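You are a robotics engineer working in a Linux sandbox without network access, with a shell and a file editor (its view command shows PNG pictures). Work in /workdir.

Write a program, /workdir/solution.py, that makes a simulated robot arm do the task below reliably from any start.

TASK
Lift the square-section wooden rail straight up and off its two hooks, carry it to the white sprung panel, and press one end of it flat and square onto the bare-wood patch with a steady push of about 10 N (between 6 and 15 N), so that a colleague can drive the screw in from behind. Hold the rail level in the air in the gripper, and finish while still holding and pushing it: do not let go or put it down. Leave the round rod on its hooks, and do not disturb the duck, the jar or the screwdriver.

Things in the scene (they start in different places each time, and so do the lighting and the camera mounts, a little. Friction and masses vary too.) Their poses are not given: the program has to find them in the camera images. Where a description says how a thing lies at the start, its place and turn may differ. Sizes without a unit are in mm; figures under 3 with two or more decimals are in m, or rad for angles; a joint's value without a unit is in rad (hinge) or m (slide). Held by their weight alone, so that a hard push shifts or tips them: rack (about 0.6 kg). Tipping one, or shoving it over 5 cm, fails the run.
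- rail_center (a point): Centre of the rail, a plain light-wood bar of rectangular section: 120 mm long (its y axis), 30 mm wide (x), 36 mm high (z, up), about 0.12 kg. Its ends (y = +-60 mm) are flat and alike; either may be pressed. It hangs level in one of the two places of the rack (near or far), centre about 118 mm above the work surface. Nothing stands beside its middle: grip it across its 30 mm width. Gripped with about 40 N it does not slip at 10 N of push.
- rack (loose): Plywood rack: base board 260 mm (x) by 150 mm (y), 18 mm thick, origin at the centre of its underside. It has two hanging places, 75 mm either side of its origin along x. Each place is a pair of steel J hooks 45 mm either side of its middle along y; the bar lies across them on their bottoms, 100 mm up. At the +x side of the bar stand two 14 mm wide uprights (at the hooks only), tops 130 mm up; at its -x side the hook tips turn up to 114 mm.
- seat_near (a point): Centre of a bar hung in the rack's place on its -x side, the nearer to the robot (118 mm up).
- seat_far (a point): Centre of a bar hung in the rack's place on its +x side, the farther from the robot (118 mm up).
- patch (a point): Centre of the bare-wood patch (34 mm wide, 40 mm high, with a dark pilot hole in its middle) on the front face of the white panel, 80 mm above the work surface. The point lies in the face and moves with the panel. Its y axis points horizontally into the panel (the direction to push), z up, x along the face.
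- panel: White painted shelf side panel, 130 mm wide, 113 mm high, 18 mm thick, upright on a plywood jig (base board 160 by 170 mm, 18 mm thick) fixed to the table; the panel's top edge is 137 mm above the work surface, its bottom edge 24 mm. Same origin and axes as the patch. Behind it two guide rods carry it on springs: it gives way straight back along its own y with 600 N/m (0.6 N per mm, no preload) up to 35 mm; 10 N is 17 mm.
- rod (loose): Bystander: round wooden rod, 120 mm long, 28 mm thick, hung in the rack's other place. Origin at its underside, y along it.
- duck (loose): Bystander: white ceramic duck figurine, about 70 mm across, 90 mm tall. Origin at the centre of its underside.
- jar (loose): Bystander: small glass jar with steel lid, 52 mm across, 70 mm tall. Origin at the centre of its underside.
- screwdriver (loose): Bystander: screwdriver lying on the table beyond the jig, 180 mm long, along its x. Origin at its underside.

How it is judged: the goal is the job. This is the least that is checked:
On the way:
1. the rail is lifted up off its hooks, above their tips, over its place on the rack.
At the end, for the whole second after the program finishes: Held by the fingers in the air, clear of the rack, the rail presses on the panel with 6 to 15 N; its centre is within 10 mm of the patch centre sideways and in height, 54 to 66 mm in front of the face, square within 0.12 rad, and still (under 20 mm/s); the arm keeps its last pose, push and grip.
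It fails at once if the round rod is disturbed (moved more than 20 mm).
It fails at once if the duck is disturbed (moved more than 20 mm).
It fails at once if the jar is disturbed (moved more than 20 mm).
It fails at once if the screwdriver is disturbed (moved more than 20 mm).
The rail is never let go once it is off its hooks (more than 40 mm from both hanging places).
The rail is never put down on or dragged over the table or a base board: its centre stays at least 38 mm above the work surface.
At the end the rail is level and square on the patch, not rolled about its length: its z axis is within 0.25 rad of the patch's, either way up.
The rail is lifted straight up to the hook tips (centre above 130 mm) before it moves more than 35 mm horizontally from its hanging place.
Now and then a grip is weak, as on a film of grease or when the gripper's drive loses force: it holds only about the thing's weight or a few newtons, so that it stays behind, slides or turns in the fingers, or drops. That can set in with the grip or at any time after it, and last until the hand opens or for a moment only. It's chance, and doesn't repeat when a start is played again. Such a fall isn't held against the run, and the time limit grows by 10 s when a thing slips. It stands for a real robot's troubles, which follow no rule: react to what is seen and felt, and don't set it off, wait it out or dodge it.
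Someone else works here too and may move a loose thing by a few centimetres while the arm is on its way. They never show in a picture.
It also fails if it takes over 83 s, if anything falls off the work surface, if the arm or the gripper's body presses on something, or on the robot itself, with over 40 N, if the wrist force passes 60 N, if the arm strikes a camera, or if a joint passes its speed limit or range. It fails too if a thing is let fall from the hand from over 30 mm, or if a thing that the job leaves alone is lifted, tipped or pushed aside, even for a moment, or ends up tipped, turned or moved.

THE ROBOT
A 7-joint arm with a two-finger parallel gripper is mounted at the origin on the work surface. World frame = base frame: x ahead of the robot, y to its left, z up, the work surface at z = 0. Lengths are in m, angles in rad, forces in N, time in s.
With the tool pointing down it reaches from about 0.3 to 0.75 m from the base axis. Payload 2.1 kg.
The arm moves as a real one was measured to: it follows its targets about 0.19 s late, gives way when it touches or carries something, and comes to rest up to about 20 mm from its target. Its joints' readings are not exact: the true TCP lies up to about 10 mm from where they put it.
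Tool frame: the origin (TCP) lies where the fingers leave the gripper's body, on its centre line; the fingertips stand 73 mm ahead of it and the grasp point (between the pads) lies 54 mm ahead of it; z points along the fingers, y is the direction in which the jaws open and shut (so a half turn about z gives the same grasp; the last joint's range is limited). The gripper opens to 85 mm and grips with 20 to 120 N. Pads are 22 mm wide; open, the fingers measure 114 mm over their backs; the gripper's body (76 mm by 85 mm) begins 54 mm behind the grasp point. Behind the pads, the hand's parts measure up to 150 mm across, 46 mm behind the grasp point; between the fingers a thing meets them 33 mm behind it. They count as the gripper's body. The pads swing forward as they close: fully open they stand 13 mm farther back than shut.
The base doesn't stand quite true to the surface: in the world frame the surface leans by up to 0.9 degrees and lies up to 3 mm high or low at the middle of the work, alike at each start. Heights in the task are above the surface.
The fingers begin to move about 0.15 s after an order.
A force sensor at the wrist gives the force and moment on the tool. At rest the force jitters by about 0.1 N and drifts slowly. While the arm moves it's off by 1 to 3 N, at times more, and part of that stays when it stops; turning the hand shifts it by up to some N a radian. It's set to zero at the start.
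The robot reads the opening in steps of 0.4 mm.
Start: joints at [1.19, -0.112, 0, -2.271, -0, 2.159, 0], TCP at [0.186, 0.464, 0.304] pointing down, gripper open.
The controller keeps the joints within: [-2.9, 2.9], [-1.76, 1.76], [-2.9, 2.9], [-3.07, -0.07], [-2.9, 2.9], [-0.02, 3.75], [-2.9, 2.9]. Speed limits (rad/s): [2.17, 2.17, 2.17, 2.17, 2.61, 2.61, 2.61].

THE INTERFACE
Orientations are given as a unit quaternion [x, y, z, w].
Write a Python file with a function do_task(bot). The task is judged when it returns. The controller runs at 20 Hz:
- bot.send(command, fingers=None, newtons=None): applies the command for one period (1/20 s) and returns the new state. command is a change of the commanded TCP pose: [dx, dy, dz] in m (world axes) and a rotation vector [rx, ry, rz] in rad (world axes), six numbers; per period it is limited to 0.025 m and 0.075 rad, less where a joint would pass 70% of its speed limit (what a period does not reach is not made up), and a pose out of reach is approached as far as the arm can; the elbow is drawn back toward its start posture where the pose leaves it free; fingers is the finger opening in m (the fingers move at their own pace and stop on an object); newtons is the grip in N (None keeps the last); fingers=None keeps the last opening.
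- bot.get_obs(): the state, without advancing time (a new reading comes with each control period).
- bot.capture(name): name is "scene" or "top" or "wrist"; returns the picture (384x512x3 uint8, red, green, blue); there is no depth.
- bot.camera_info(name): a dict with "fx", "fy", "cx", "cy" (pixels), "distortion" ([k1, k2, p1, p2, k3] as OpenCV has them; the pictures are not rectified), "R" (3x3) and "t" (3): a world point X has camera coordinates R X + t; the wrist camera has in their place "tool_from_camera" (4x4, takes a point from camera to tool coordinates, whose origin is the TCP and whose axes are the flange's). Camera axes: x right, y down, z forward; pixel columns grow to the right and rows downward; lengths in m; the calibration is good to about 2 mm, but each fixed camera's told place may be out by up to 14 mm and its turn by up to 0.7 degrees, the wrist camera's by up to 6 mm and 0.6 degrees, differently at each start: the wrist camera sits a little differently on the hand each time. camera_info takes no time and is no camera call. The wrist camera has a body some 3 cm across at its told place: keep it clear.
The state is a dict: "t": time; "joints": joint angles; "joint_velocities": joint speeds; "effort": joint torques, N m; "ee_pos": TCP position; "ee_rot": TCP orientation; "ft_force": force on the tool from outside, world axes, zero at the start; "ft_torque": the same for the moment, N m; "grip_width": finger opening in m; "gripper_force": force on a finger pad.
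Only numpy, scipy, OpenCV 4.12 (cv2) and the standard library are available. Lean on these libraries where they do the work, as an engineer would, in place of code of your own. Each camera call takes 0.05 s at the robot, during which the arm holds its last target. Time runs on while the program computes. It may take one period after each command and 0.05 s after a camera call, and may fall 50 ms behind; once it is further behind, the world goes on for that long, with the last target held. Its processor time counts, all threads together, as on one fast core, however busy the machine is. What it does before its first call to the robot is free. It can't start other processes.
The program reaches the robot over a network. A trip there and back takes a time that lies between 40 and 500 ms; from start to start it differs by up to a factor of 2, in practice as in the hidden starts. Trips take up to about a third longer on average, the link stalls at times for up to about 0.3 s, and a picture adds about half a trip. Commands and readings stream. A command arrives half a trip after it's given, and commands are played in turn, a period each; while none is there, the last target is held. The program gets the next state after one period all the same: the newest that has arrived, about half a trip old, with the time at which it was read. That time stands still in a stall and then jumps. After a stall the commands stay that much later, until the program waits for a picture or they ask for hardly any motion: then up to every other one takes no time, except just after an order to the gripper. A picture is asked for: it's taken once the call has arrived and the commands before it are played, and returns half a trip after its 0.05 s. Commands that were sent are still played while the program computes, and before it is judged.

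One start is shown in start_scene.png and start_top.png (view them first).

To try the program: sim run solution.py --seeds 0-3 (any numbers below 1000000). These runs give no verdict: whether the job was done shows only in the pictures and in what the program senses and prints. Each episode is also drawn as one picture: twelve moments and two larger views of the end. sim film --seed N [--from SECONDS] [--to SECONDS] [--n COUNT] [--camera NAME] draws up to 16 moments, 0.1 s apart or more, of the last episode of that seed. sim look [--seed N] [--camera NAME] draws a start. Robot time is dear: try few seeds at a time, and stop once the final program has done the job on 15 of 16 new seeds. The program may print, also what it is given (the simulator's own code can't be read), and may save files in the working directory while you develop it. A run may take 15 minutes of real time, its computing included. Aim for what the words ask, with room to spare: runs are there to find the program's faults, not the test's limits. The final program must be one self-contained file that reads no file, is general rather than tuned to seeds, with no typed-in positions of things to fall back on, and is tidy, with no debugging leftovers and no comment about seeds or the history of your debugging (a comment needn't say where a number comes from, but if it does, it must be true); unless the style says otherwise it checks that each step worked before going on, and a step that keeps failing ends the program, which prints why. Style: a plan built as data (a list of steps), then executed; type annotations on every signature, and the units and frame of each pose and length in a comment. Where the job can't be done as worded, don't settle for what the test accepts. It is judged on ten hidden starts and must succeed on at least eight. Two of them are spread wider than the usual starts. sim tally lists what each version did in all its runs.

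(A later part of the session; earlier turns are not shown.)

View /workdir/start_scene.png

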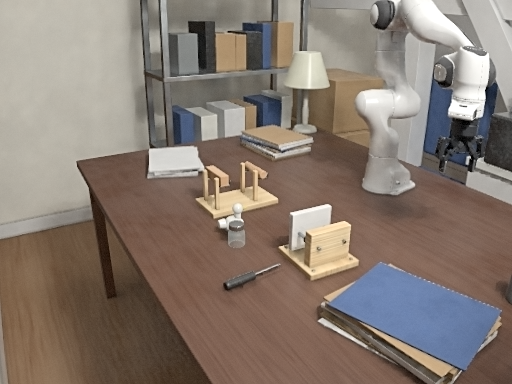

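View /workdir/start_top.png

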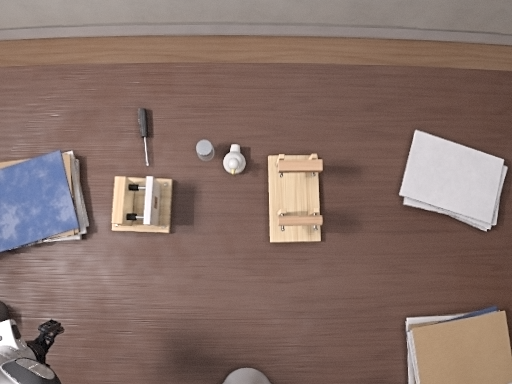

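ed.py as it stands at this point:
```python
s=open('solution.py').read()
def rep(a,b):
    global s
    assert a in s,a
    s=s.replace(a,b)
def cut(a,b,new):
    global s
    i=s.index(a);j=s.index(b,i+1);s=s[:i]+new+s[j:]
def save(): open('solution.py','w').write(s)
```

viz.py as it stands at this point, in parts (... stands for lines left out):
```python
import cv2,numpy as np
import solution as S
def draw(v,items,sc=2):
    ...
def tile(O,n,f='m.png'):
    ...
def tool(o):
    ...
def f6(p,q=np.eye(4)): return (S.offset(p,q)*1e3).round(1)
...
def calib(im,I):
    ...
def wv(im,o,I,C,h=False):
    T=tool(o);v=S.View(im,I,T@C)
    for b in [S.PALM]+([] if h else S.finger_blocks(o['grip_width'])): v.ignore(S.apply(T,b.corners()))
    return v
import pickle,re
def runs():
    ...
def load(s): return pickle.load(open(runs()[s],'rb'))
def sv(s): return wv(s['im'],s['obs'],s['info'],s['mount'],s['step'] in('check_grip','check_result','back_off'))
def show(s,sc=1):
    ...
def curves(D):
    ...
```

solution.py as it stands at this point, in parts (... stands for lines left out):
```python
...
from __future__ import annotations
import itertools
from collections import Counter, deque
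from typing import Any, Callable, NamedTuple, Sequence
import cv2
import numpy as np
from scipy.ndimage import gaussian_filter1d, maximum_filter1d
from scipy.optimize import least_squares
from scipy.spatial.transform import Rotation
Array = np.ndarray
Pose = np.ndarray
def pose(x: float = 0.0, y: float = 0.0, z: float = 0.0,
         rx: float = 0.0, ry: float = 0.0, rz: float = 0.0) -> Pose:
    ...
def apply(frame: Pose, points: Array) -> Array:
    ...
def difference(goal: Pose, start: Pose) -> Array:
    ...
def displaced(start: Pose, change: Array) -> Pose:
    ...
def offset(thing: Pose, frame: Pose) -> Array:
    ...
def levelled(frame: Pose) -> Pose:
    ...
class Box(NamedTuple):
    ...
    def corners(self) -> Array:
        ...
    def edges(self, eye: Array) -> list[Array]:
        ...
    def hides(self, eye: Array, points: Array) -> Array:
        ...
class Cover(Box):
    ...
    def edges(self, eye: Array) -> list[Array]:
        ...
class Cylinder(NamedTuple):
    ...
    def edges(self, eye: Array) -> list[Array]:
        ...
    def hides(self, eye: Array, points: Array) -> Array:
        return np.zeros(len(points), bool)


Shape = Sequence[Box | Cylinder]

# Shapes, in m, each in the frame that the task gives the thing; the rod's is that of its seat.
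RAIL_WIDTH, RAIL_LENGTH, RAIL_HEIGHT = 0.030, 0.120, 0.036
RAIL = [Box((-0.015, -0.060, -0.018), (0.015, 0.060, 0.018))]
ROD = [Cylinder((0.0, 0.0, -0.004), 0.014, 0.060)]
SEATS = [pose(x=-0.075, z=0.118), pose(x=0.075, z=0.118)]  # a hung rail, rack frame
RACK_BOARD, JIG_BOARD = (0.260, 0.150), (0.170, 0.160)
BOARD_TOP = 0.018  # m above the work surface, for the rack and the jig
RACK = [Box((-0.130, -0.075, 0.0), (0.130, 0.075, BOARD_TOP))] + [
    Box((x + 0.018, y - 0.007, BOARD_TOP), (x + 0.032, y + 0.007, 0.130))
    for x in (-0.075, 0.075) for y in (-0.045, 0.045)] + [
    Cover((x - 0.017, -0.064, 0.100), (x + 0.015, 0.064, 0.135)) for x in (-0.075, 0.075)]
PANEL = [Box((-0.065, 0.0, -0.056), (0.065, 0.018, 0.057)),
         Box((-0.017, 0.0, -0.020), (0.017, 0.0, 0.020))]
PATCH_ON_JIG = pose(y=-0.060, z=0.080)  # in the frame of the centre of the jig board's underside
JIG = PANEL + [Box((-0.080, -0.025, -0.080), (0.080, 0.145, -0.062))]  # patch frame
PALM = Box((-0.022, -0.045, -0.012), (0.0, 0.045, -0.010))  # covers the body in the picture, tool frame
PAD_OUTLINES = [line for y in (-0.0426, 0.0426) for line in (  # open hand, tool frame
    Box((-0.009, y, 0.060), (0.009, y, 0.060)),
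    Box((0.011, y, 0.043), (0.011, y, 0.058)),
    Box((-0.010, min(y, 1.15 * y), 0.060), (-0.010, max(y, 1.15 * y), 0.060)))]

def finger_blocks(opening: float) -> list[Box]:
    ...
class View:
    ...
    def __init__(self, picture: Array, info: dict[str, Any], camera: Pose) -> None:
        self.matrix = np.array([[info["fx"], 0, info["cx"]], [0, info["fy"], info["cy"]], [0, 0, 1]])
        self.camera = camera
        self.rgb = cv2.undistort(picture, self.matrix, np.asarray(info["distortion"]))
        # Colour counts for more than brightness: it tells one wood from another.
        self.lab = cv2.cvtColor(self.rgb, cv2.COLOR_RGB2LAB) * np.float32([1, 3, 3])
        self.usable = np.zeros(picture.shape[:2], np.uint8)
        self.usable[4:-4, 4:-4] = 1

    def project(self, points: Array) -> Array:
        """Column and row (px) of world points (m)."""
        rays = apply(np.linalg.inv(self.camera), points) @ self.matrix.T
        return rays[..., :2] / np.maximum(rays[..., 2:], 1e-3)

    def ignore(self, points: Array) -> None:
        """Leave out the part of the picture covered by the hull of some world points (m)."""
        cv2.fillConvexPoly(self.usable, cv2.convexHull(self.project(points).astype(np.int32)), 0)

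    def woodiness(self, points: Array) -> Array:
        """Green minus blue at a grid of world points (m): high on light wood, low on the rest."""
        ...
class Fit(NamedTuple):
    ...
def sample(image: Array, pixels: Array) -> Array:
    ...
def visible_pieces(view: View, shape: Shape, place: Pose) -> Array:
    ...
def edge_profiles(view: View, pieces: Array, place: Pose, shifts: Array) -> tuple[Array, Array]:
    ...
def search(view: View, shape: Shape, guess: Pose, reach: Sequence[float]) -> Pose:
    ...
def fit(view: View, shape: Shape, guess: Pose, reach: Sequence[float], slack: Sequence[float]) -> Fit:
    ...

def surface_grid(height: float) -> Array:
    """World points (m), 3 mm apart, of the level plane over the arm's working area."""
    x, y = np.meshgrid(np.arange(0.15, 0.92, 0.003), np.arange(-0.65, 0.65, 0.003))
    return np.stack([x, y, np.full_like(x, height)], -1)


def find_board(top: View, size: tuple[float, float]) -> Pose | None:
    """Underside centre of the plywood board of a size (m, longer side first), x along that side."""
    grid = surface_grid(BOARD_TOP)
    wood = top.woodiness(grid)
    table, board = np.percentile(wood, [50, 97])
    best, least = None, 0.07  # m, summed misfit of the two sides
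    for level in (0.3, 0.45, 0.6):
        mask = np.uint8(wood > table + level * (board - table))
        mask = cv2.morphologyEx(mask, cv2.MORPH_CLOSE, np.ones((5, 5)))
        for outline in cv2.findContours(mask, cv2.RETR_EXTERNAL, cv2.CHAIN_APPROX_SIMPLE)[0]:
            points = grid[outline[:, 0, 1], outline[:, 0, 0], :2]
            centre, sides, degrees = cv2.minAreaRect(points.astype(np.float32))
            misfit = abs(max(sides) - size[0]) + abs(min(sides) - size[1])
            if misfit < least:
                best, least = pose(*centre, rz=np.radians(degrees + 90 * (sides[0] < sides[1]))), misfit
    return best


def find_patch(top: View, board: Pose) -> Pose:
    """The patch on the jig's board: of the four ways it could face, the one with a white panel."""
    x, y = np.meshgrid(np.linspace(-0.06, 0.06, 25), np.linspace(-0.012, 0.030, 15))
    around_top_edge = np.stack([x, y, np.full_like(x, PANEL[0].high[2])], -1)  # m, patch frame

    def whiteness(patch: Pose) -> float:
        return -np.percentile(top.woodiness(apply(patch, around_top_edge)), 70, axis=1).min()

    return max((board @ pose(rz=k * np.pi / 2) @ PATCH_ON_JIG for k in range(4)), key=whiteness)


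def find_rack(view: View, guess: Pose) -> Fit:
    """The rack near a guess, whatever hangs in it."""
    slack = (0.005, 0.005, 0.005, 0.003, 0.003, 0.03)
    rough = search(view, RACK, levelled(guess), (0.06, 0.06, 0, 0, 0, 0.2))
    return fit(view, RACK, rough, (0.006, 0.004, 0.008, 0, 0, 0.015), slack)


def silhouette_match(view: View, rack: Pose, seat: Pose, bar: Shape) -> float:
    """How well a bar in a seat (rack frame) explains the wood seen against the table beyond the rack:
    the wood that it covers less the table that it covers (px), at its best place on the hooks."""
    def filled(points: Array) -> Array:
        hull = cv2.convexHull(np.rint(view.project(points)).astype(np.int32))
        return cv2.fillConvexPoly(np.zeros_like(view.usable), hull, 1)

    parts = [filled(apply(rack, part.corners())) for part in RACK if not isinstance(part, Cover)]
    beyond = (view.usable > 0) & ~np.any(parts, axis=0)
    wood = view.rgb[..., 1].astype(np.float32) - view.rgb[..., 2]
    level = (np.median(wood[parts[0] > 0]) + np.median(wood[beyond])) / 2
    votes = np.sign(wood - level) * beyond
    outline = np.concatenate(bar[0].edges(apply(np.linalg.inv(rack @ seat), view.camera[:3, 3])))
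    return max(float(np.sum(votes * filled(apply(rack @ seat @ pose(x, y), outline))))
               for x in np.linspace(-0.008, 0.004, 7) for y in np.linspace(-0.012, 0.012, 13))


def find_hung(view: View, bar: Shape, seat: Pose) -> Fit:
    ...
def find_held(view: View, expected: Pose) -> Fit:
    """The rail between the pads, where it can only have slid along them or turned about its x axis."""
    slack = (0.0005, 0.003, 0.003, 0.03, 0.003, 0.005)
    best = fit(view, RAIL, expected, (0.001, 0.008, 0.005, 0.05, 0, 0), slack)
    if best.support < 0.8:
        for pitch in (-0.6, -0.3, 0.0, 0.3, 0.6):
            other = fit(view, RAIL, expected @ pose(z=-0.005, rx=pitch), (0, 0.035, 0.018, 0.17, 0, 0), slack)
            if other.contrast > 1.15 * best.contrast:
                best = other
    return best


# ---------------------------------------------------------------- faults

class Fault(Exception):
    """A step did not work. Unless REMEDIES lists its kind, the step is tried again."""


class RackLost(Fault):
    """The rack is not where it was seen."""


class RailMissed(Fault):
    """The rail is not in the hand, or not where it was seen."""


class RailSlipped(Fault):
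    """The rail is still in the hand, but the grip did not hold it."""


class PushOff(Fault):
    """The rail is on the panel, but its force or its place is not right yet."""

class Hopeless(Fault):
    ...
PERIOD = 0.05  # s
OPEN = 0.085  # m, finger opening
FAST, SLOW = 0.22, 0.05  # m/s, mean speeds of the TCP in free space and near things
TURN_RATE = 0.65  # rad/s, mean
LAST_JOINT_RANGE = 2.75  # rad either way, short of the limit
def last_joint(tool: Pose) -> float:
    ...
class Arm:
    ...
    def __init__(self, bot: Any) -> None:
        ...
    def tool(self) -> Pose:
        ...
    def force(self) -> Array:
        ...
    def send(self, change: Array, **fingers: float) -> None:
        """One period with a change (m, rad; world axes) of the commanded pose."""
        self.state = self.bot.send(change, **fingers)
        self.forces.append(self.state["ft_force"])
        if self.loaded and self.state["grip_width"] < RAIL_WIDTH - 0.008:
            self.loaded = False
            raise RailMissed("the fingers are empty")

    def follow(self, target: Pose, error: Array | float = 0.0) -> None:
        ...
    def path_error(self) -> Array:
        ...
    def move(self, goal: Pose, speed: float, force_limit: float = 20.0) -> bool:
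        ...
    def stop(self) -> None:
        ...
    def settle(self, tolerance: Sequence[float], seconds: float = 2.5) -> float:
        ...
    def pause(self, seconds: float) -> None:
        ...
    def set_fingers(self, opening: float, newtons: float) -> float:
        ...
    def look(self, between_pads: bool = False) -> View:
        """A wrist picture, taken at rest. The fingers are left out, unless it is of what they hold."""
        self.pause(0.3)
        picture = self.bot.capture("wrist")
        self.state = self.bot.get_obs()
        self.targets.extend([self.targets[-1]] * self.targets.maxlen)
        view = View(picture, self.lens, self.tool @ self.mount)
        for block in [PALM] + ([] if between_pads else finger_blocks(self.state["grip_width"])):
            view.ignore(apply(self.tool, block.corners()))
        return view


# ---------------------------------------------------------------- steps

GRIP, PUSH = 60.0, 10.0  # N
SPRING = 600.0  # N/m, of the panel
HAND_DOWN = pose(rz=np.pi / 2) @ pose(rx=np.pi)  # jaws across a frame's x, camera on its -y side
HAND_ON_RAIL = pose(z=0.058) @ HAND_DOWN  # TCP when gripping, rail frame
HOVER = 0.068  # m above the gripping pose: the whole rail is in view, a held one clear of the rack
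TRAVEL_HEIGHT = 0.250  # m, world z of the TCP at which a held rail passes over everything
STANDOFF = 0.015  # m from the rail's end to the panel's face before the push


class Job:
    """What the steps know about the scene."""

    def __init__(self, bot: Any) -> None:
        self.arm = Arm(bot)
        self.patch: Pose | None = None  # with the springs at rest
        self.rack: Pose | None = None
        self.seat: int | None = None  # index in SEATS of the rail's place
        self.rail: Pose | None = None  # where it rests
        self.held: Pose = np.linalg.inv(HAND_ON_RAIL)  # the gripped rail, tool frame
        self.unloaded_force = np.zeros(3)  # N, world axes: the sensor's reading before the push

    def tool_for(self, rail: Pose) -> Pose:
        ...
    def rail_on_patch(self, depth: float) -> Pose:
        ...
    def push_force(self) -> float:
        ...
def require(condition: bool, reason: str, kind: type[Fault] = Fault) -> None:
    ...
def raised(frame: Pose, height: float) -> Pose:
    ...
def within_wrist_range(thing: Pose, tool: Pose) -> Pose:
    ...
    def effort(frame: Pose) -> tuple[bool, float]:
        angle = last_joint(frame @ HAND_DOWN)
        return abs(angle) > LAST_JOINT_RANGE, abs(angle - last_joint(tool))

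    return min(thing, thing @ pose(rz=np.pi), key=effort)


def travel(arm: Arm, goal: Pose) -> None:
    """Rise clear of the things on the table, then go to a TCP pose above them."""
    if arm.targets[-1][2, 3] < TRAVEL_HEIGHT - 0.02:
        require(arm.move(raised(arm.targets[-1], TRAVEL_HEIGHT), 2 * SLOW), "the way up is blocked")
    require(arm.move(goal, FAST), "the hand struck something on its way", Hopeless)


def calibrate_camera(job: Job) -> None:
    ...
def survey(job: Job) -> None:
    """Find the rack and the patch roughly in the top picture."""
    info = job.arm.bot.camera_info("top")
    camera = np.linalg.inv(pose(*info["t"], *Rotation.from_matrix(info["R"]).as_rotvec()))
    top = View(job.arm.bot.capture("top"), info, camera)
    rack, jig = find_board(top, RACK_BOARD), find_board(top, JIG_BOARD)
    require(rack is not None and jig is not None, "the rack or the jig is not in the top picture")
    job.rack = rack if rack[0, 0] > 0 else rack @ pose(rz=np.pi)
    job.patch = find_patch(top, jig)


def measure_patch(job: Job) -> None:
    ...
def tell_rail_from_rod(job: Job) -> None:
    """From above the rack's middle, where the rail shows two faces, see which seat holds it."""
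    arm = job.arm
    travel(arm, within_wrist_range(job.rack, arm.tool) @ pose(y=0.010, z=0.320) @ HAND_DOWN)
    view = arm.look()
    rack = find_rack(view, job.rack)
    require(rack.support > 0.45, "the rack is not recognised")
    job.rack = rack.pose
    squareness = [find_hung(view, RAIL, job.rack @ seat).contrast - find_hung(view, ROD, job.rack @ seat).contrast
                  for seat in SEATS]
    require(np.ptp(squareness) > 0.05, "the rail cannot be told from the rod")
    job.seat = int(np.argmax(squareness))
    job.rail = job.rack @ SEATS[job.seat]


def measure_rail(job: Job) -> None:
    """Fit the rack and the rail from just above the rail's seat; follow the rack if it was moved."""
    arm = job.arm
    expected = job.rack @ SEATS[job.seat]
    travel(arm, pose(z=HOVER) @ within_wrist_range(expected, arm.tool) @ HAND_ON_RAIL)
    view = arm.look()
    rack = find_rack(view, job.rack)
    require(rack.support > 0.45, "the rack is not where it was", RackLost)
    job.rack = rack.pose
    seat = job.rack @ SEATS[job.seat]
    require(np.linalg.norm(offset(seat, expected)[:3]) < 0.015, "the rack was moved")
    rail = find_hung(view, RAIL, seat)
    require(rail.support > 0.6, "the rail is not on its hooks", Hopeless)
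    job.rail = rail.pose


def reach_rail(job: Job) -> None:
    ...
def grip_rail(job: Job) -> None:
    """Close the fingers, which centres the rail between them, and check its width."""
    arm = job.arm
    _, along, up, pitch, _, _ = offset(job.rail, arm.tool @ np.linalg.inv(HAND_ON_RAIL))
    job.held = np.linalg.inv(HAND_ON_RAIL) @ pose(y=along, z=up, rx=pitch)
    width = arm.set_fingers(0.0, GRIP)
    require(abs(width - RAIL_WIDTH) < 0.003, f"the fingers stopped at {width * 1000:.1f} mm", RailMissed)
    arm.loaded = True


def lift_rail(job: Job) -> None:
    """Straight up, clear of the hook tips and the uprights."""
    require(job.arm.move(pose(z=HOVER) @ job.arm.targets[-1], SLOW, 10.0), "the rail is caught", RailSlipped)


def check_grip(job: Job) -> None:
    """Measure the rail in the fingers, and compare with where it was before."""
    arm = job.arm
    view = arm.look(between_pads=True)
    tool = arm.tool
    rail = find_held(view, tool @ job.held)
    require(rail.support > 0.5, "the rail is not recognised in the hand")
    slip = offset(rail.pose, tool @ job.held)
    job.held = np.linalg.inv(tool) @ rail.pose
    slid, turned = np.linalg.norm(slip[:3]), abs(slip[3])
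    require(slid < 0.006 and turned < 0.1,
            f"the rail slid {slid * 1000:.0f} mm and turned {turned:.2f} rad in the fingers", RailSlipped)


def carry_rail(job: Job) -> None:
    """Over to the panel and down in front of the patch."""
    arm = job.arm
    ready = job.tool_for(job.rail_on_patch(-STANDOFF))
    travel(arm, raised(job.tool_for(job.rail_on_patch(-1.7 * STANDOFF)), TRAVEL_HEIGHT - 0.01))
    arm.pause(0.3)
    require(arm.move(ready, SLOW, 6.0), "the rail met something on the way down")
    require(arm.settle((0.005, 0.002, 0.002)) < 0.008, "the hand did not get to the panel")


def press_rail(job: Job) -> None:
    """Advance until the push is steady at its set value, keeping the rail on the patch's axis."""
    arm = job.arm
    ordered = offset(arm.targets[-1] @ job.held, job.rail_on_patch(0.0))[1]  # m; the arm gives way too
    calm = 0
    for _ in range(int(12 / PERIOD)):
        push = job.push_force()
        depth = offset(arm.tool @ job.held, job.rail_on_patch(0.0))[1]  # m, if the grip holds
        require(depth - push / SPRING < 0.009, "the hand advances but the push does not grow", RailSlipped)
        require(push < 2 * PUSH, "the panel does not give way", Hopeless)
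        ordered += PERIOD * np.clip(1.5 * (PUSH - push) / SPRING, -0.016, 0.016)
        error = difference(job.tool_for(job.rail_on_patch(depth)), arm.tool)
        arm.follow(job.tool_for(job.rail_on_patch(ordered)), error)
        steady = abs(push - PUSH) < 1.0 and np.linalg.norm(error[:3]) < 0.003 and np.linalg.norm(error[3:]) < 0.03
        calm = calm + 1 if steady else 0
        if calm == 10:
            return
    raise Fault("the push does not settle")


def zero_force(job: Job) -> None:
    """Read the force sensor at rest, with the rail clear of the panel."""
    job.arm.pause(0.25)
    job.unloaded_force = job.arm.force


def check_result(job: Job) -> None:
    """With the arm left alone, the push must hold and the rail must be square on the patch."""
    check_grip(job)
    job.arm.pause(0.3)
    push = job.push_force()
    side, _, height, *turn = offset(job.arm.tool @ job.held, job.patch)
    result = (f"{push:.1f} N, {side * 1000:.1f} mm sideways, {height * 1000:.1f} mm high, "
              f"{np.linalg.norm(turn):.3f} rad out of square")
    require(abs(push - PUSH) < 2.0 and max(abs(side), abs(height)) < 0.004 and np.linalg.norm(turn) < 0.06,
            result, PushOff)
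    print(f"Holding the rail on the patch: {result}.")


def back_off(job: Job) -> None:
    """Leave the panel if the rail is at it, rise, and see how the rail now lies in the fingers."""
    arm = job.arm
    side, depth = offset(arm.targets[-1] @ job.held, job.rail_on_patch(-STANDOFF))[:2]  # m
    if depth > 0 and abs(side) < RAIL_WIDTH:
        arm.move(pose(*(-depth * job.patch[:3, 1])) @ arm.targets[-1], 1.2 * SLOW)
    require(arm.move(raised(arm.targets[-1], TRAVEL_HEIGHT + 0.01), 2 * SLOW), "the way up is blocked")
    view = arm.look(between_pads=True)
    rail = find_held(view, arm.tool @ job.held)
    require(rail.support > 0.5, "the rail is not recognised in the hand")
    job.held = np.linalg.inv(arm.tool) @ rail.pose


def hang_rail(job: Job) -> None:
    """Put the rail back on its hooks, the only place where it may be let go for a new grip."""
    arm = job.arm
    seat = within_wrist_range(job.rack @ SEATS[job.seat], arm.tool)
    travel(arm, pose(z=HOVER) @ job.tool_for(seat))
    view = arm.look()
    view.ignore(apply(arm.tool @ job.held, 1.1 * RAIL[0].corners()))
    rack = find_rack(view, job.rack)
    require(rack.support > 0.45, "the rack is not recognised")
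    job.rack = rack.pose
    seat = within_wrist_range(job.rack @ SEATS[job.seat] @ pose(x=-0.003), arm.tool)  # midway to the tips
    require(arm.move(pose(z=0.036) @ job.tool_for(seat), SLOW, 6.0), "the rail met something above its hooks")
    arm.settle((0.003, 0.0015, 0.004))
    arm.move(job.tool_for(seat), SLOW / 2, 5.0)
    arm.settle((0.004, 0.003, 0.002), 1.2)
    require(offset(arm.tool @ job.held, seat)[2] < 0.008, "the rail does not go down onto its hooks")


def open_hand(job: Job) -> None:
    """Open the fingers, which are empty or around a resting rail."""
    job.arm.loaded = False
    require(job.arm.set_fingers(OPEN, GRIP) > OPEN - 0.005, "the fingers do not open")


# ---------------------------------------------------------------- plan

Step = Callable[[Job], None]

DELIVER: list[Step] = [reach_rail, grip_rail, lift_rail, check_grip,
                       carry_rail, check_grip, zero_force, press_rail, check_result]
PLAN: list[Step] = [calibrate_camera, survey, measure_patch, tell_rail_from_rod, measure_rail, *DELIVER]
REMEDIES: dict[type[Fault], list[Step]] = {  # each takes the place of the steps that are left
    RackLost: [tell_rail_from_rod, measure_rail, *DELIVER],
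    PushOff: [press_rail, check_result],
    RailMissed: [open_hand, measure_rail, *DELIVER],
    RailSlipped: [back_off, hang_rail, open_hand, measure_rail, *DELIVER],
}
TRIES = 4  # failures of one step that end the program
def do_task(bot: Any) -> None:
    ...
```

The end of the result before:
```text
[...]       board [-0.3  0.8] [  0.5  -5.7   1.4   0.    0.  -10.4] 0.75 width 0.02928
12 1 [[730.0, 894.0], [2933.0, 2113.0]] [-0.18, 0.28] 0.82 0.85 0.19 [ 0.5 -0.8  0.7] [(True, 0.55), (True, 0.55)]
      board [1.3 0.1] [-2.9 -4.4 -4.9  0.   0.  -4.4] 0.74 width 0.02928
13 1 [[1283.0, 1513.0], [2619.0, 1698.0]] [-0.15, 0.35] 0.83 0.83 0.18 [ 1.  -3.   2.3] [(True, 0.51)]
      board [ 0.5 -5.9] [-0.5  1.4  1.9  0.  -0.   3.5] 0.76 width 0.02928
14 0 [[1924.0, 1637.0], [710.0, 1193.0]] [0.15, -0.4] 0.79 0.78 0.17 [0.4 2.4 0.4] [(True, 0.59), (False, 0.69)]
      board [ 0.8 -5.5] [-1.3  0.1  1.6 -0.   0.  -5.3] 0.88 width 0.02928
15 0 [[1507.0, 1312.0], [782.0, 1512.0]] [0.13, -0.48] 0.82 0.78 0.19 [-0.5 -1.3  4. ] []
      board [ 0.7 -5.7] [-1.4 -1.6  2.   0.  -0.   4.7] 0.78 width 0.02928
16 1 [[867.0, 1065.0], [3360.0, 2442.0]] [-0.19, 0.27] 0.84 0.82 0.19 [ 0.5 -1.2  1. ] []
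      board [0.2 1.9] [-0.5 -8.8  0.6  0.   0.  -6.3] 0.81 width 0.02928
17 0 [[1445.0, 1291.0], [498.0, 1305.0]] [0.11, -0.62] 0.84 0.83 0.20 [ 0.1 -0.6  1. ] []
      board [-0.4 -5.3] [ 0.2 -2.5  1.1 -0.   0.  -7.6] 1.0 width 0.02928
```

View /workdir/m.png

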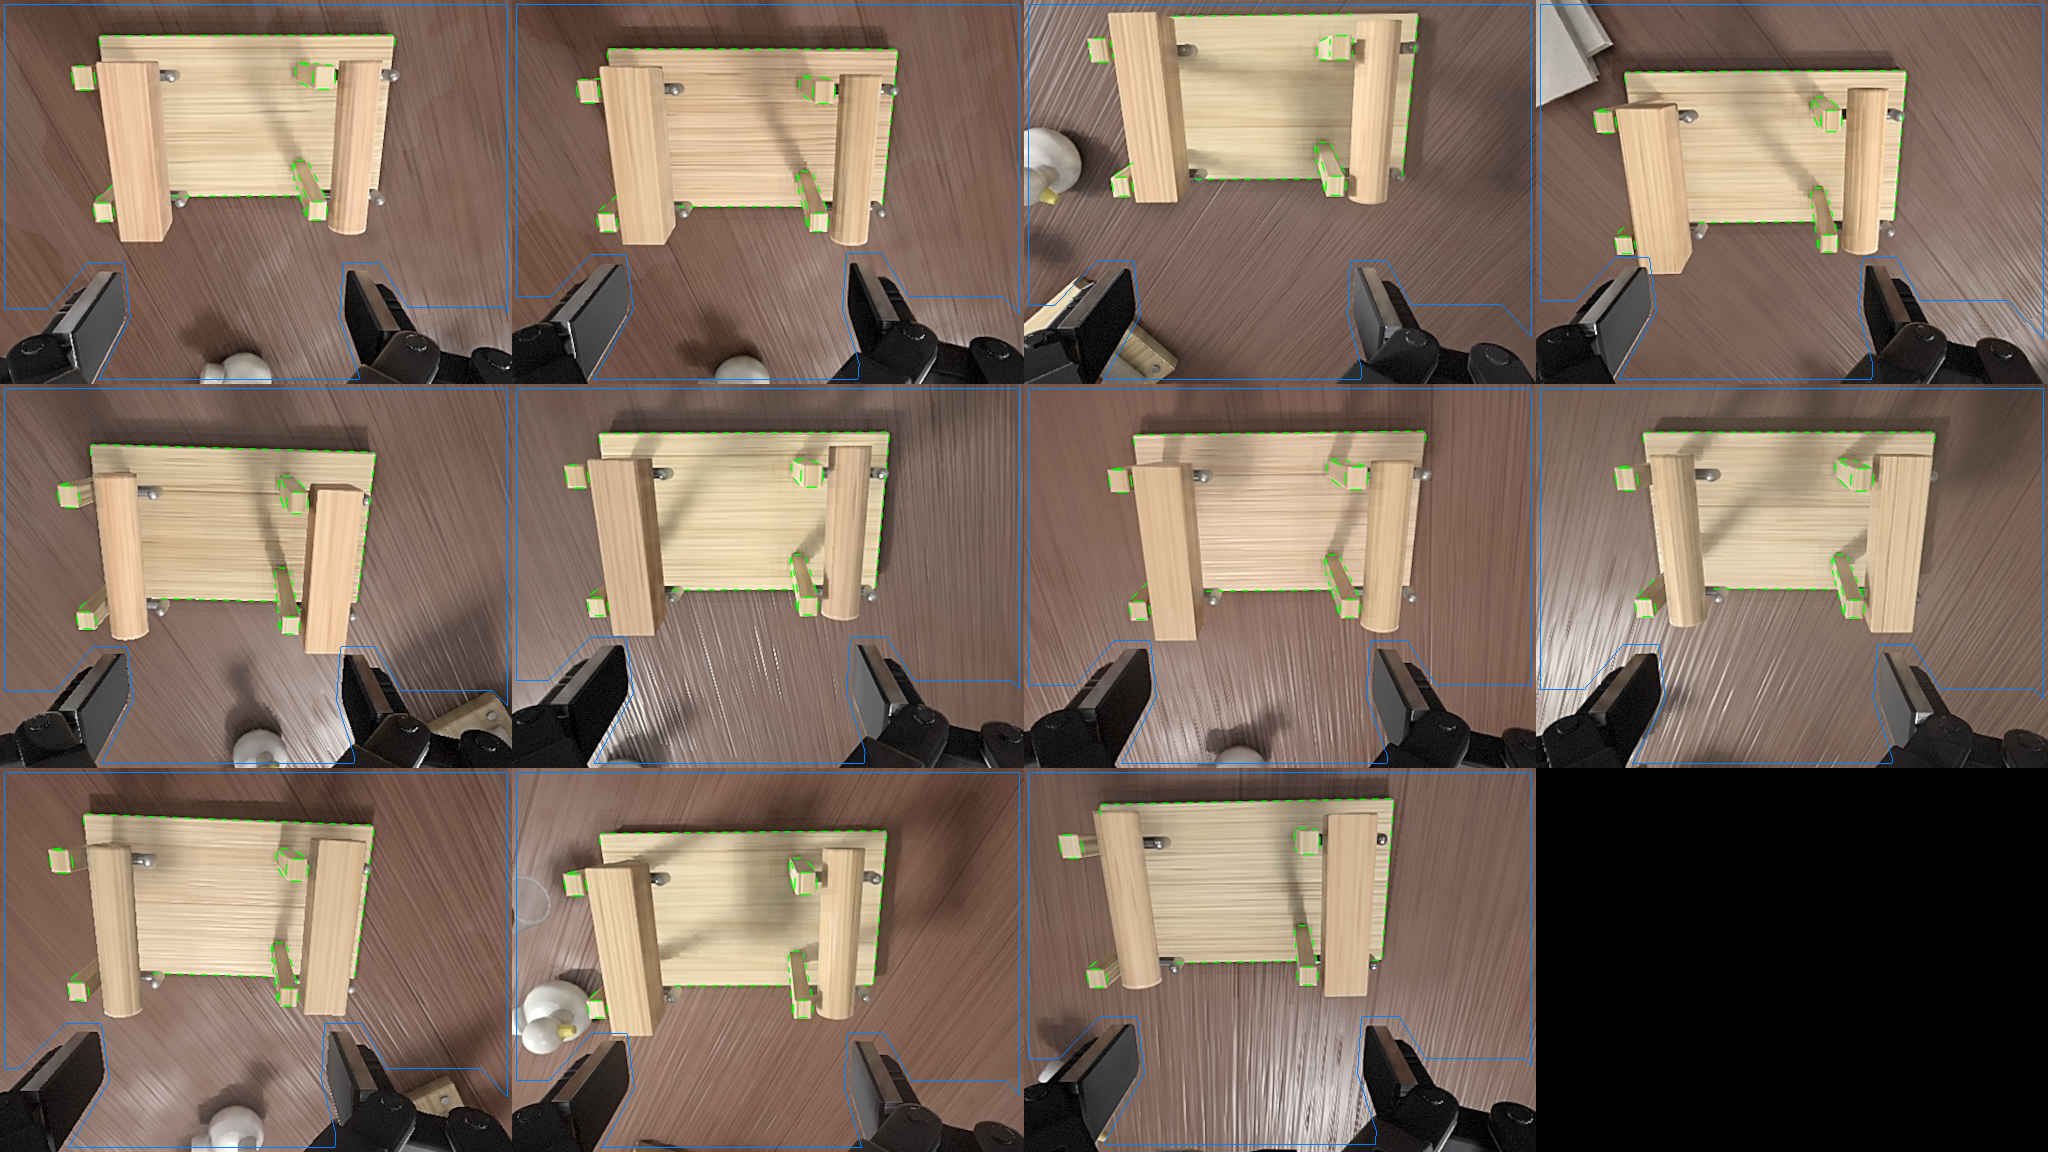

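```bash
cd /workdir; python3 - <<'E'
from ed import *
cut('def find_rack','def silhouette_match','''def find_bystanders(top: View) -> Array:
    """World points (m) on the pale things that stand on the table, such as the duck and the jar."""
    grid = surface_grid(0.06)
    rgb = sample(top.rgb, top.project(grid))
    redness = cv2.subtract(rgb[..., 0], rgb[..., 1])
    pale = np.uint8(redness < 0.4 * cv2.medianBlur(redness, 81))
    return grid[cv2.morphologyEx(pale, cv2.MORPH_OPEN, np.ones((9, 9))) > 0]


def find_rack(view: View, guess: Pose) -> Fit:
    """The rack near a guess, whatever hangs in it. The bars hide the board's short edges,
    so a poor fit is tried again from other places along the board."""
    rough = search(view, RACK, levelled(guess), (0.06, 0.06, 0, 0, 0, 0.2))
    fits = []
    for shift in (0.0, -0.016, 0.016, -0.032, 0.032, -0.048, 0.048, -0.064, 0.064):  # m
        fits.append(fit(view, RACK, rough @ pose(x=shift), (0.009, 0.006, 0.008, 0, 0, 0.02),
                        (0.005, 0.005, 0.005, 0.003, 0.003, 0.03)))
        if fits[-1].support > 0.76:
            break
    return max(fits, key=lambda found: found.support)


''')
cut('    def filled(','    level = (np.m','''    parts = [view.hull(apply(rack, part.corners())) for part in RACK if not isinstance(part, Cover)]
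    beyond = (view.usable > 0) & ~np.any(parts, axis=0)
''')
rep("np.median(wood[parts[0] > 0]) + np.median(wood[beyond])","np.median(view.wood[parts[0]]) + np.median(view.wood[beyond])")
rep("np.sign(wood - level)","np.sign(view.wood - level)")
rep("float(np.sum(votes * filled(apply(rack @ seat @ pose(x, y), outline))))","float(votes[view.hull(apply(rack @ seat @ pose(x, y), outline))].sum())")
cut('    def ignore(','class Fit','''    def hull(self, points: Array) -> Array:
        """Mask of the part of the picture covered by the convex hull of some world points (m)."""
        corners = cv2.convexHull(np.rint(self.project(points)).astype(np.int32))
        return cv2.fillConvexPoly(np.zeros_like(self.usable), corners, 1) > 0

    def ignore(self, blocks: Sequence[Box], place: Pose, margin: int = 0) -> None:
        """Leave out the part of the picture covered by some blocks, and a margin (px) around it."""
        covered = np.uint8(np.any([self.hull(apply(place, block.corners())) for block in blocks], axis=0))
        self.usable[cv2.dilate(covered, None, iterations=margin) > 0] = 0

    def woodiness(self, points: Array) -> Array:
        """The wood image at a grid of world points (m)."""
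        return sample(self.wood, self.project(points))


''')
rep("        self.usable = np.zeros(","        self.wood = self.rgb[..., 1].astype(np.float32) - self.rgb[..., 2]  # high on light wood only\n        self.usable = np.zeros(")
cut('        for block in [PALM]','        return view','''        view.ignore([PALM] + ([] if between_pads else finger_blocks(self.state["grip_width"])), self.tool)
''')
rep("view.ignore(apply(arm.tool @ job.held, 1.1 * RAIL[0].corners()))","view.ignore(RAIL, arm.tool @ job.held, margin=6)")
rep("pose(y=-0.060, z=0.080)","pose(y=-0.055, z=0.080)")
cut("JIG = PANEL","PALM =",'''JIG = [Box((-0.080, -0.030, -0.080), (0.080, 0.140, -0.062)),  # patch frame: the board,
       Box((-0.070, 0.0, -0.062), (0.070, 0.140, 0.057))]  # and all that stands on it
''')
rep('''

# ---------------------------------------------------------------- faults''','''

def find_stray_wood(view: View) -> Pose | None:
    """Rough pose of the rail on the table: the most rail-like piece of wood in the usable picture."""
    grid = surface_grid(0.75 * RAIL_HEIGHT)
    seen = sample(view.usable, view.project(grid)) > 0
    table, wood = np.median(view.wood[view.usable > 0]), np.percentile(view.wood, 99.5)
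    mask = np.uint8(seen & (view.woodiness(grid) > table + 0.4 * (wood - table)))
    misfit, place = best_rectangle(mask, grid, (RAIL_LENGTH, RAIL_HEIGHT))
    return place @ pose(z=RAIL_HEIGHT / 2, rz=np.pi / 2) if misfit < 0.07 else None


def find_lying(view: View, guess: Pose) -> Fit:
    """The rail near a guess, flat on the table or with one end up on a base board."""
    slope = BOARD_TOP / RAIL_LENGTH  # rad
    flat = levelled(guess) @ pose(z=RAIL_HEIGHT / 2 - guess[2, 3])
    return max((fit(view, RAIL, flat @ pose(z=abs(pitch) * RAIL_LENGTH / 2, rx=pitch),
                    (0.012, 0.030, 0.006, 0, 0, 0.15), (0.003, 0.003, 0.003, 0.02, 0.003, 0.03))
                for pitch in (0.0, -slope, slope)), key=lambda found: found.contrast)


# ---------------------------------------------------------------- faults''')
cut('def find_board','def find_patch','''def best_rectangle(mask: Array, grid: Array, size: tuple[float, float]) -> tuple[float, Pose]:
    """The blob of a mask over a surface_grid() that is nearest a size (m, longer side first):
    the summed misfit of its sides (m), and its pose at z = 0 with x along the longer side."""
    best = (np.inf, pose())
    for outline in cv2.findContours(mask, cv2.RETR_EXTERNAL, cv2.CHAIN_APPROX_SIMPLE)[0]:
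        points = grid[outline[:, 0, 1], outline[:, 0, 0], :2]
        centre, sides, degrees = cv2.minAreaRect(points.astype(np.float32))
        misfit = abs(max(sides) - size[0]) + abs(min(sides) - size[1])
        if misfit < best[0]:
            best = (misfit, pose(*centre, rz=np.radians(degrees + 90 * (sides[0] < sides[1]))))
    return best


def find_board(top: View, size: tuple[float, float]) -> Pose | None:
    """Underside centre of the plywood board of a size (m, longer side first), x along that side."""
    grid = surface_grid(BOARD_TOP)
    wood = cv2.morphologyEx(top.woodiness(grid), cv2.MORPH_CLOSE, np.ones((5, 5)))
    table, board = np.percentile(wood, [50, 97])
    misfit, place = min((best_rectangle(np.uint8(wood > table + level * (board - table)), grid, size)
                         for level in (0.3, 0.45, 0.6)), key=lambda found: found[0])
    return place if misfit < 0.07 else None


''')
rep('class RailSlipped','''class RailFell(Fault):
    """The rail is neither in the hand nor on its hooks."""


class RailSlipped''')
rep('"""The rack is not where it was seen."""','"""The rack is not where, or not as, it was seen."""')
rep("pose(z=0.058)","pose(z=0.060)");rep("HOVER = 0.068","HOVER = 0.066")
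rep("        self.held: Pose","        self.bystanders = np.zeros((0, 3))  # points on them, m, world frame\n        self.held: Pose")
rep("    job.patch = find_patch(top, jig)\n","    job.patch = find_patch(top, jig)\n    job.bystanders = find_bystanders(top)\n")
cut('''    require(rack.support > 0.45, "the rack is not recognised")
    job.rack = rack.pose
    squareness''','def measure_rail','''    require(rack.support > RACK_SUPPORT, "the rack is not recognised")
    shift = np.linalg.norm(offset(rack.pose, job.rack)[:2])  # m
    job.rack = rack.pose
    require(shift < 0.04, "the rack was moved")
    as_rail, as_rod = np.array([[silhouette_match(view, job.rack, seat, bar) for seat in SEATS]
                                for bar in (RAIL, ROD)])
    squareness = (as_rail - as_rod) / np.maximum(as_rail, as_rod).clip(min=100)
    require(np.ptp(squareness) > 0.15, "the rail cannot be told from the rod")
    job.seat = int(np.argmax(squareness))


''')
rep('rack.support > 0.45, "the rack is not where','rack.support > RACK_SUPPORT, "the rack is not where')
rep('rack.support > 0.45','rack.support > RACK_SUPPORT')
rep("STANDOFF = 0.015","RACK_SUPPORT = 0.62  # least share of the rack's edges that must be found\nSTANDOFF = 0.015")
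rep('''    require(rail.support > 0.6, "the rail is not on its hooks", Hopeless)
    job.rail = rail.pose
''','''    seen = silhouette_match(view, job.rack, SEATS[job.seat], RAIL)  # px
    require(rail.support > 0.5 and seen > 500, "the rail is not on its hooks", RailFell)
    job.rail = rail.pose


def check_over_seat(job: Job) -> None:
    """A rail lost over its seat may still be on its hooks; one lost elsewhere has fallen."""
    away = np.linalg.norm(offset(job.arm.tool, job.rack @ SEATS[job.seat])[:2])  # m
    require(away < 0.06, "the rail was lost away from its hooks", RailFell)


def search_table(job: Job) -> None:
    """Look for the fallen rail below the hand, then midway between its seat and the panel."""
    arm = job.arm
    midway = ((job.rack @ SEATS[job.seat])[:2, 3] + job.patch[:2, 3]) / 2  # m, world x and y
    for place in (arm.tool[:2, 3], midway):
        travel(arm, pose(*place, 0.340) @ HAND_DOWN)
        view = arm.look()
        view.ignore(RACK, job.rack, margin=5)
        view.ignore(JIG, job.patch, margin=5)
        job.rail = find_stray_wood(view)
        if job.rail is not None:
            return
    raise Hopeless("the fallen rail is not on the open table")


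def measure_fallen_rail(job: Job) -> None:
    """Fit the fallen rail from above, and go down towards it if there is room for the hand."""
    arm = job.arm
    travel(arm, raised(with_room_for_hand(job) @ HAND_ON_RAIL, TRAVEL_HEIGHT - 0.015))
    rail = find_lying(arm.look(), job.rail)
    require(rail.support > 0.5, "the fallen rail is not recognised")
    job.rail = rail.pose
    job.rail = with_room_for_hand(job)
    travel(arm, raised(job.rail @ HAND_ON_RAIL, TRAVEL_HEIGHT - 0.015))
    arm.set_fingers(2 * RAIL_WIDTH, GRIP)
    require(arm.move(pose(z=HOVER) @ job.rail @ HAND_ON_RAIL, 2 * SLOW, 6.0), "the way down is blocked")
    rail = find_lying(arm.look(), job.rail)
    require(rail.support > 0.5, "the fallen rail is not recognised")
    job.rail = rail.pose
''')
rep('def travel(','''def with_room_for_hand(job: Job) -> Pose:
    """The fallen rail's frame or its half turn: one from which the hand clears all that stands near."""
    def filling(block: Box) -> Array:
        return np.stack(np.meshgrid(*np.linspace(block.low, block.high, 6).T), -1).reshape(-1, 3)

    tall = np.vstack([apply(job.patch, filling(JIG[1]))]
                     + [apply(job.rack, filling(block)) for block in RACK[1:]])  # m, world frame
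    nearer = within_wrist_range(job.rail, job.arm.tool)
    for rail in (nearer, nearer @ pose(rz=np.pi)):
        to_rail = np.linalg.inv(levelled(rail))
        x, y, _ = apply(to_rail, np.vstack([tall, job.bystanders])).T
        at_hand = np.hypot(x / 0.075, y / 0.048) < 1
        at_camera = np.linalg.norm(apply(to_rail, tall)[:, :2] - (HAND_DOWN @ job.arm.mount)[:2, 3], axis=1) < 0.035
        if not at_hand.any() and not at_camera.any() and abs(last_joint(rail @ HAND_DOWN)) < LAST_JOINT_RANGE:
            return rail
    raise Hopeless("the fallen rail lies too close to other things to be gripped")


def travel(''')
rep('''    require(abs(width - RAIL_WIDTH) < 0.003, f"the fingers stopped at {width * 1000:.1f} mm", RailMissed)
''','''    if abs(width - RAIL_HEIGHT) < 0.0015:
        open_hand(job)
        raise Hopeless("the rail lies on its side, and would be pressed on rolled a quarter turn")
    require(not -0.002 < width - 2 * ROD[0].radius < 0.0002, "this bar is as thin as the rod", RackLost)
    require(abs(width - RAIL_WIDTH) < 0.003, f"the fingers stopped at {width * 1000:.1f} mm", RailMissed)
''')
cut('def check_grip','def carry_rail','''def measure_held(job: Job) -> None:
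    """See how the rail lies in the fingers."""
    arm = job.arm
    view = arm.look(between_pads=True)
    rail = find_held(view, arm.tool @ job.held)
    require(rail.support > 0.4, "the rail is not recognised in the hand")
    job.held = np.linalg.inv(arm.tool) @ rail.pose


def check_lift(job: Job) -> None:
    """The rail must have come up with the fingers, without sliding or turning in them."""
    before = job.held
    measure_held(job)
    slip = offset(job.held, before)
    slid, turned = np.linalg.norm(slip[:3]), abs(slip[3])
    require(slid < 0.006 and turned < 0.1,
            f"the rail slid {slid * 1000:.0f} mm and turned {turned:.2f} rad in the fingers", RailSlipped)


def check_grip(job: Job) -> None:
    """The rail must lie well between the pads, and stick out enough to keep the hand off the panel."""
    measure_held(job)
    _, along, up, pitch, _, _ = offset(job.held, np.linalg.inv(HAND_ON_RAIL))
    require(abs(along) < 0.013 and abs(up) < 0.012 and abs(pitch) < 0.15,
            f"the rail has slipped {along * 1000:.0f} mm along, {up * 1000:.0f} mm up, {pitch:.2f} rad", RailSlipped)


''')
rep('''        self.forces.append(self.state["ft_force"])
        if self.loaded''','''        self.forces.append(self.state["ft_force"])
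        self.check_load()

    def check_load(self) -> None:
        if self.loaded''')
rep("        self.targets.extend(","        self.check_load()\n        self.targets.extend(")
i=s.index('def zero_force');j=s.index('def check_result');z=s[i:j]
rep(z,'');rep('def press_rail',z+'def press_rail')
rep("lift_rail, check_grip,","lift_rail, check_lift,")
cut('''    view = arm.look(between_pads=True)
    rail = find_held(view, arm.tool @ job.held)
    require(rail.support > 0.5''','\n\ndef hang_rail','')
rep("Leave the panel if the rail is at it, rise, and see how the rail now lies in the fingers.","Leave the panel if the rail is at it.")
rep('''    require(arm.move(raised(arm.targets[-1], TRAVEL_HEIGHT + 0.01), 2 * SLOW), "the way up is blocked")
''','')
cut("    RackLost: [","}",'''    RackLost: [open_hand, tell_rail_from_rod, measure_rail, *DELIVER],
    RailMissed: [open_hand, check_over_seat, measure_rail, *DELIVER],
    RailFell: [search_table, measure_fallen_rail, *DELIVER],
    RailSlipped: [back_off, measure_held, hang_rail, open_hand, measure_rail, *DELIVER],
    PushOff: [press_rail, check_result],
''')
save()
import ed
t=open('viz.py').read()
t=t.replace("    for b in [S.PALM]+([] if h else S.finger_blocks(o['grip_width'])): v.ignore(S.apply(T,b.corners()))","    v.ignore([S.PALM]+([] if h else S.finger_blocks(o['grip_width'])),T)").replace("'back_off')","'back_off','check_lift','measure_held')")
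open('viz.py','w').write(t)
E
sed -i '/if not any/,/b2=fit/d' t7.py; python3 t7.py
for s in $(seq 37 72); do sim look --seed $s --camera top; done >/dev/null
cat > t8.py <<'E'
from viz import *;from solution import *
I=load(0)['shots'][1]['info'];cam=np.linalg.inv(pose(*I["t"], *Rotation.from_matrix(I["R"]).as_rotvec()));O=[];Y=[]
for k in range(1,73):
    v=View(cv2.imread(f'pics/look_{k}.png')[...,::-1].copy(),I,cam);r=find_board(v,RACK_BOARD);j=find_board(v,JIG_BOARD);r=r if r[0,0]>0 else r@pose(rz=np.pi);p=find_patch(v,j)
    Y.append(np.r_[k,f6(r)[[0,1,5]],f6(p)[[0,1,5]],last_joint(r@SEATS[0]@HAND_DOWN),np.linalg.norm((r@SEATS[1])[:2,3])])
    im=draw(v,[(RACK,r),(PANEL,p)],1)
    for u in v.project(find_bystanders(v))[::3].astype(int):
        if 0<=u[0]<512 and 0<=u[1]<384: im[u[1],u[0]]=(255,0,255)
    O.append(im[80:340,50:450])
Y=np.array(Y);print(Y.min(0),Y.max(0),Y.argmin(0)+1,Y.argmax(0)+1,sep='\n');tile(O[40:60],4)
for k in runs():
    print(k,[f6(calib(s['im'],s['info'])[1].pose)[:3].tolist() for s in load(k)['shots'][:5] if s['cam']=='wrist'])
E
python3 t8.py
```

View /workdir/m.png

```text
0 1 [[1010.0, 1286.0], [2365.0, 1668.0]] [-0.21, 0.29] 0.82 0.83 0.25 [1.6 0.2 0.7] []
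7 1 [[1053.0, 1299.0], [2436.0, 1637.0]] [-0.19, 0.33] 0.83 0.85 0.24 [ 2.3 -1.4  1.7] []
1 1 [[600.0, 827.0], [2367.0, 1378.0]] [-0.27, 0.42] 0.82 0.84 0.21 [ 0.7 -1.7  0.8] []
10 1 [[846.0, 1060.0], [3000.0, 2072.0]] [-0.2, 0.31] 0.81 0.81 0.22 [ 1.2 -0.3  0.7] []
11 0 [[2163.0, 1843.0], [487.0, 1219.0]] [0.15, -0.6] 0.82 0.79 0.21 [-0.7 -0.5  2.8] []
12 1 [[730.0, 893.0], [2933.0, 2113.0]] [-0.18, 0.28] 0.84 0.86 0.22 [ 0.5 -0.8  0.6] []
13 1 [[1283.0, 1513.0], [2623.0, 1704.0]] [-0.15, 0.35] 0.83 0.83 0.21 [ 1.  -3.   2.4] []
14 0 [[1920.0, 1628.0], [710.0, 1179.0]] [0.15, -0.4] 0.80 0.78 0.23 [0.4 2.3 0.3] []
15 0 [[1507.0, 1312.0], [782.0, 1512.0]] [0.13, -0.48] 0.82 0.76 0.22 [-0.5 -1.3  4. ] []
16 1 [[867.0, 1065.0], [3424.0, 2458.0]] [-0.19, 0.28] 0.85 0.81 0.26 [ 0.5 -1.2  1.2] []
17 0 [[1445.0, 1294.0], [502.0, 1300.0]] [0.1, -0.61] 0.86 0.83 0.22 [ 0.1 -0.6  1.1] []
Traceback (most recent call last):
  File "/workdir/t8.py", line 4, in <module>
    v=View(cv2.imread(f'pics/look_{k}.png')[...,::-1].copy(),I,cam);r=find_board(v,RACK_BOARD);j=find_board(v,JIG_BOARD);r=r if r[0,0]>0 else r@pose(rz=np.pi);p=find_patch(v,j)
                                                                                                                                                                 ~~~~~~~~~~^^^^^
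  File "/workdir/solution.py", line 312, in find_patch
    return max((board @ pose(rz=k * np.pi / 2) @ PATCH_ON_JIG for k in range(4)), key=whiteness)
  File "/workdir/solution.py", line 312, in <genexpr>
    return max((board @ pose(rz=k * np.pi / 2) @ PATCH_ON_JIG for k in range(4)), key=whiteness)
                ~~~~~~^~~~~~~~~~~~~~~~~~~~~~~~
ValueError: matmul: Input operand 0 does not have enough dimensions (has 0, gufunc core with signature (n?,k),(k,m?)->(n?,m?) requires 1)
```

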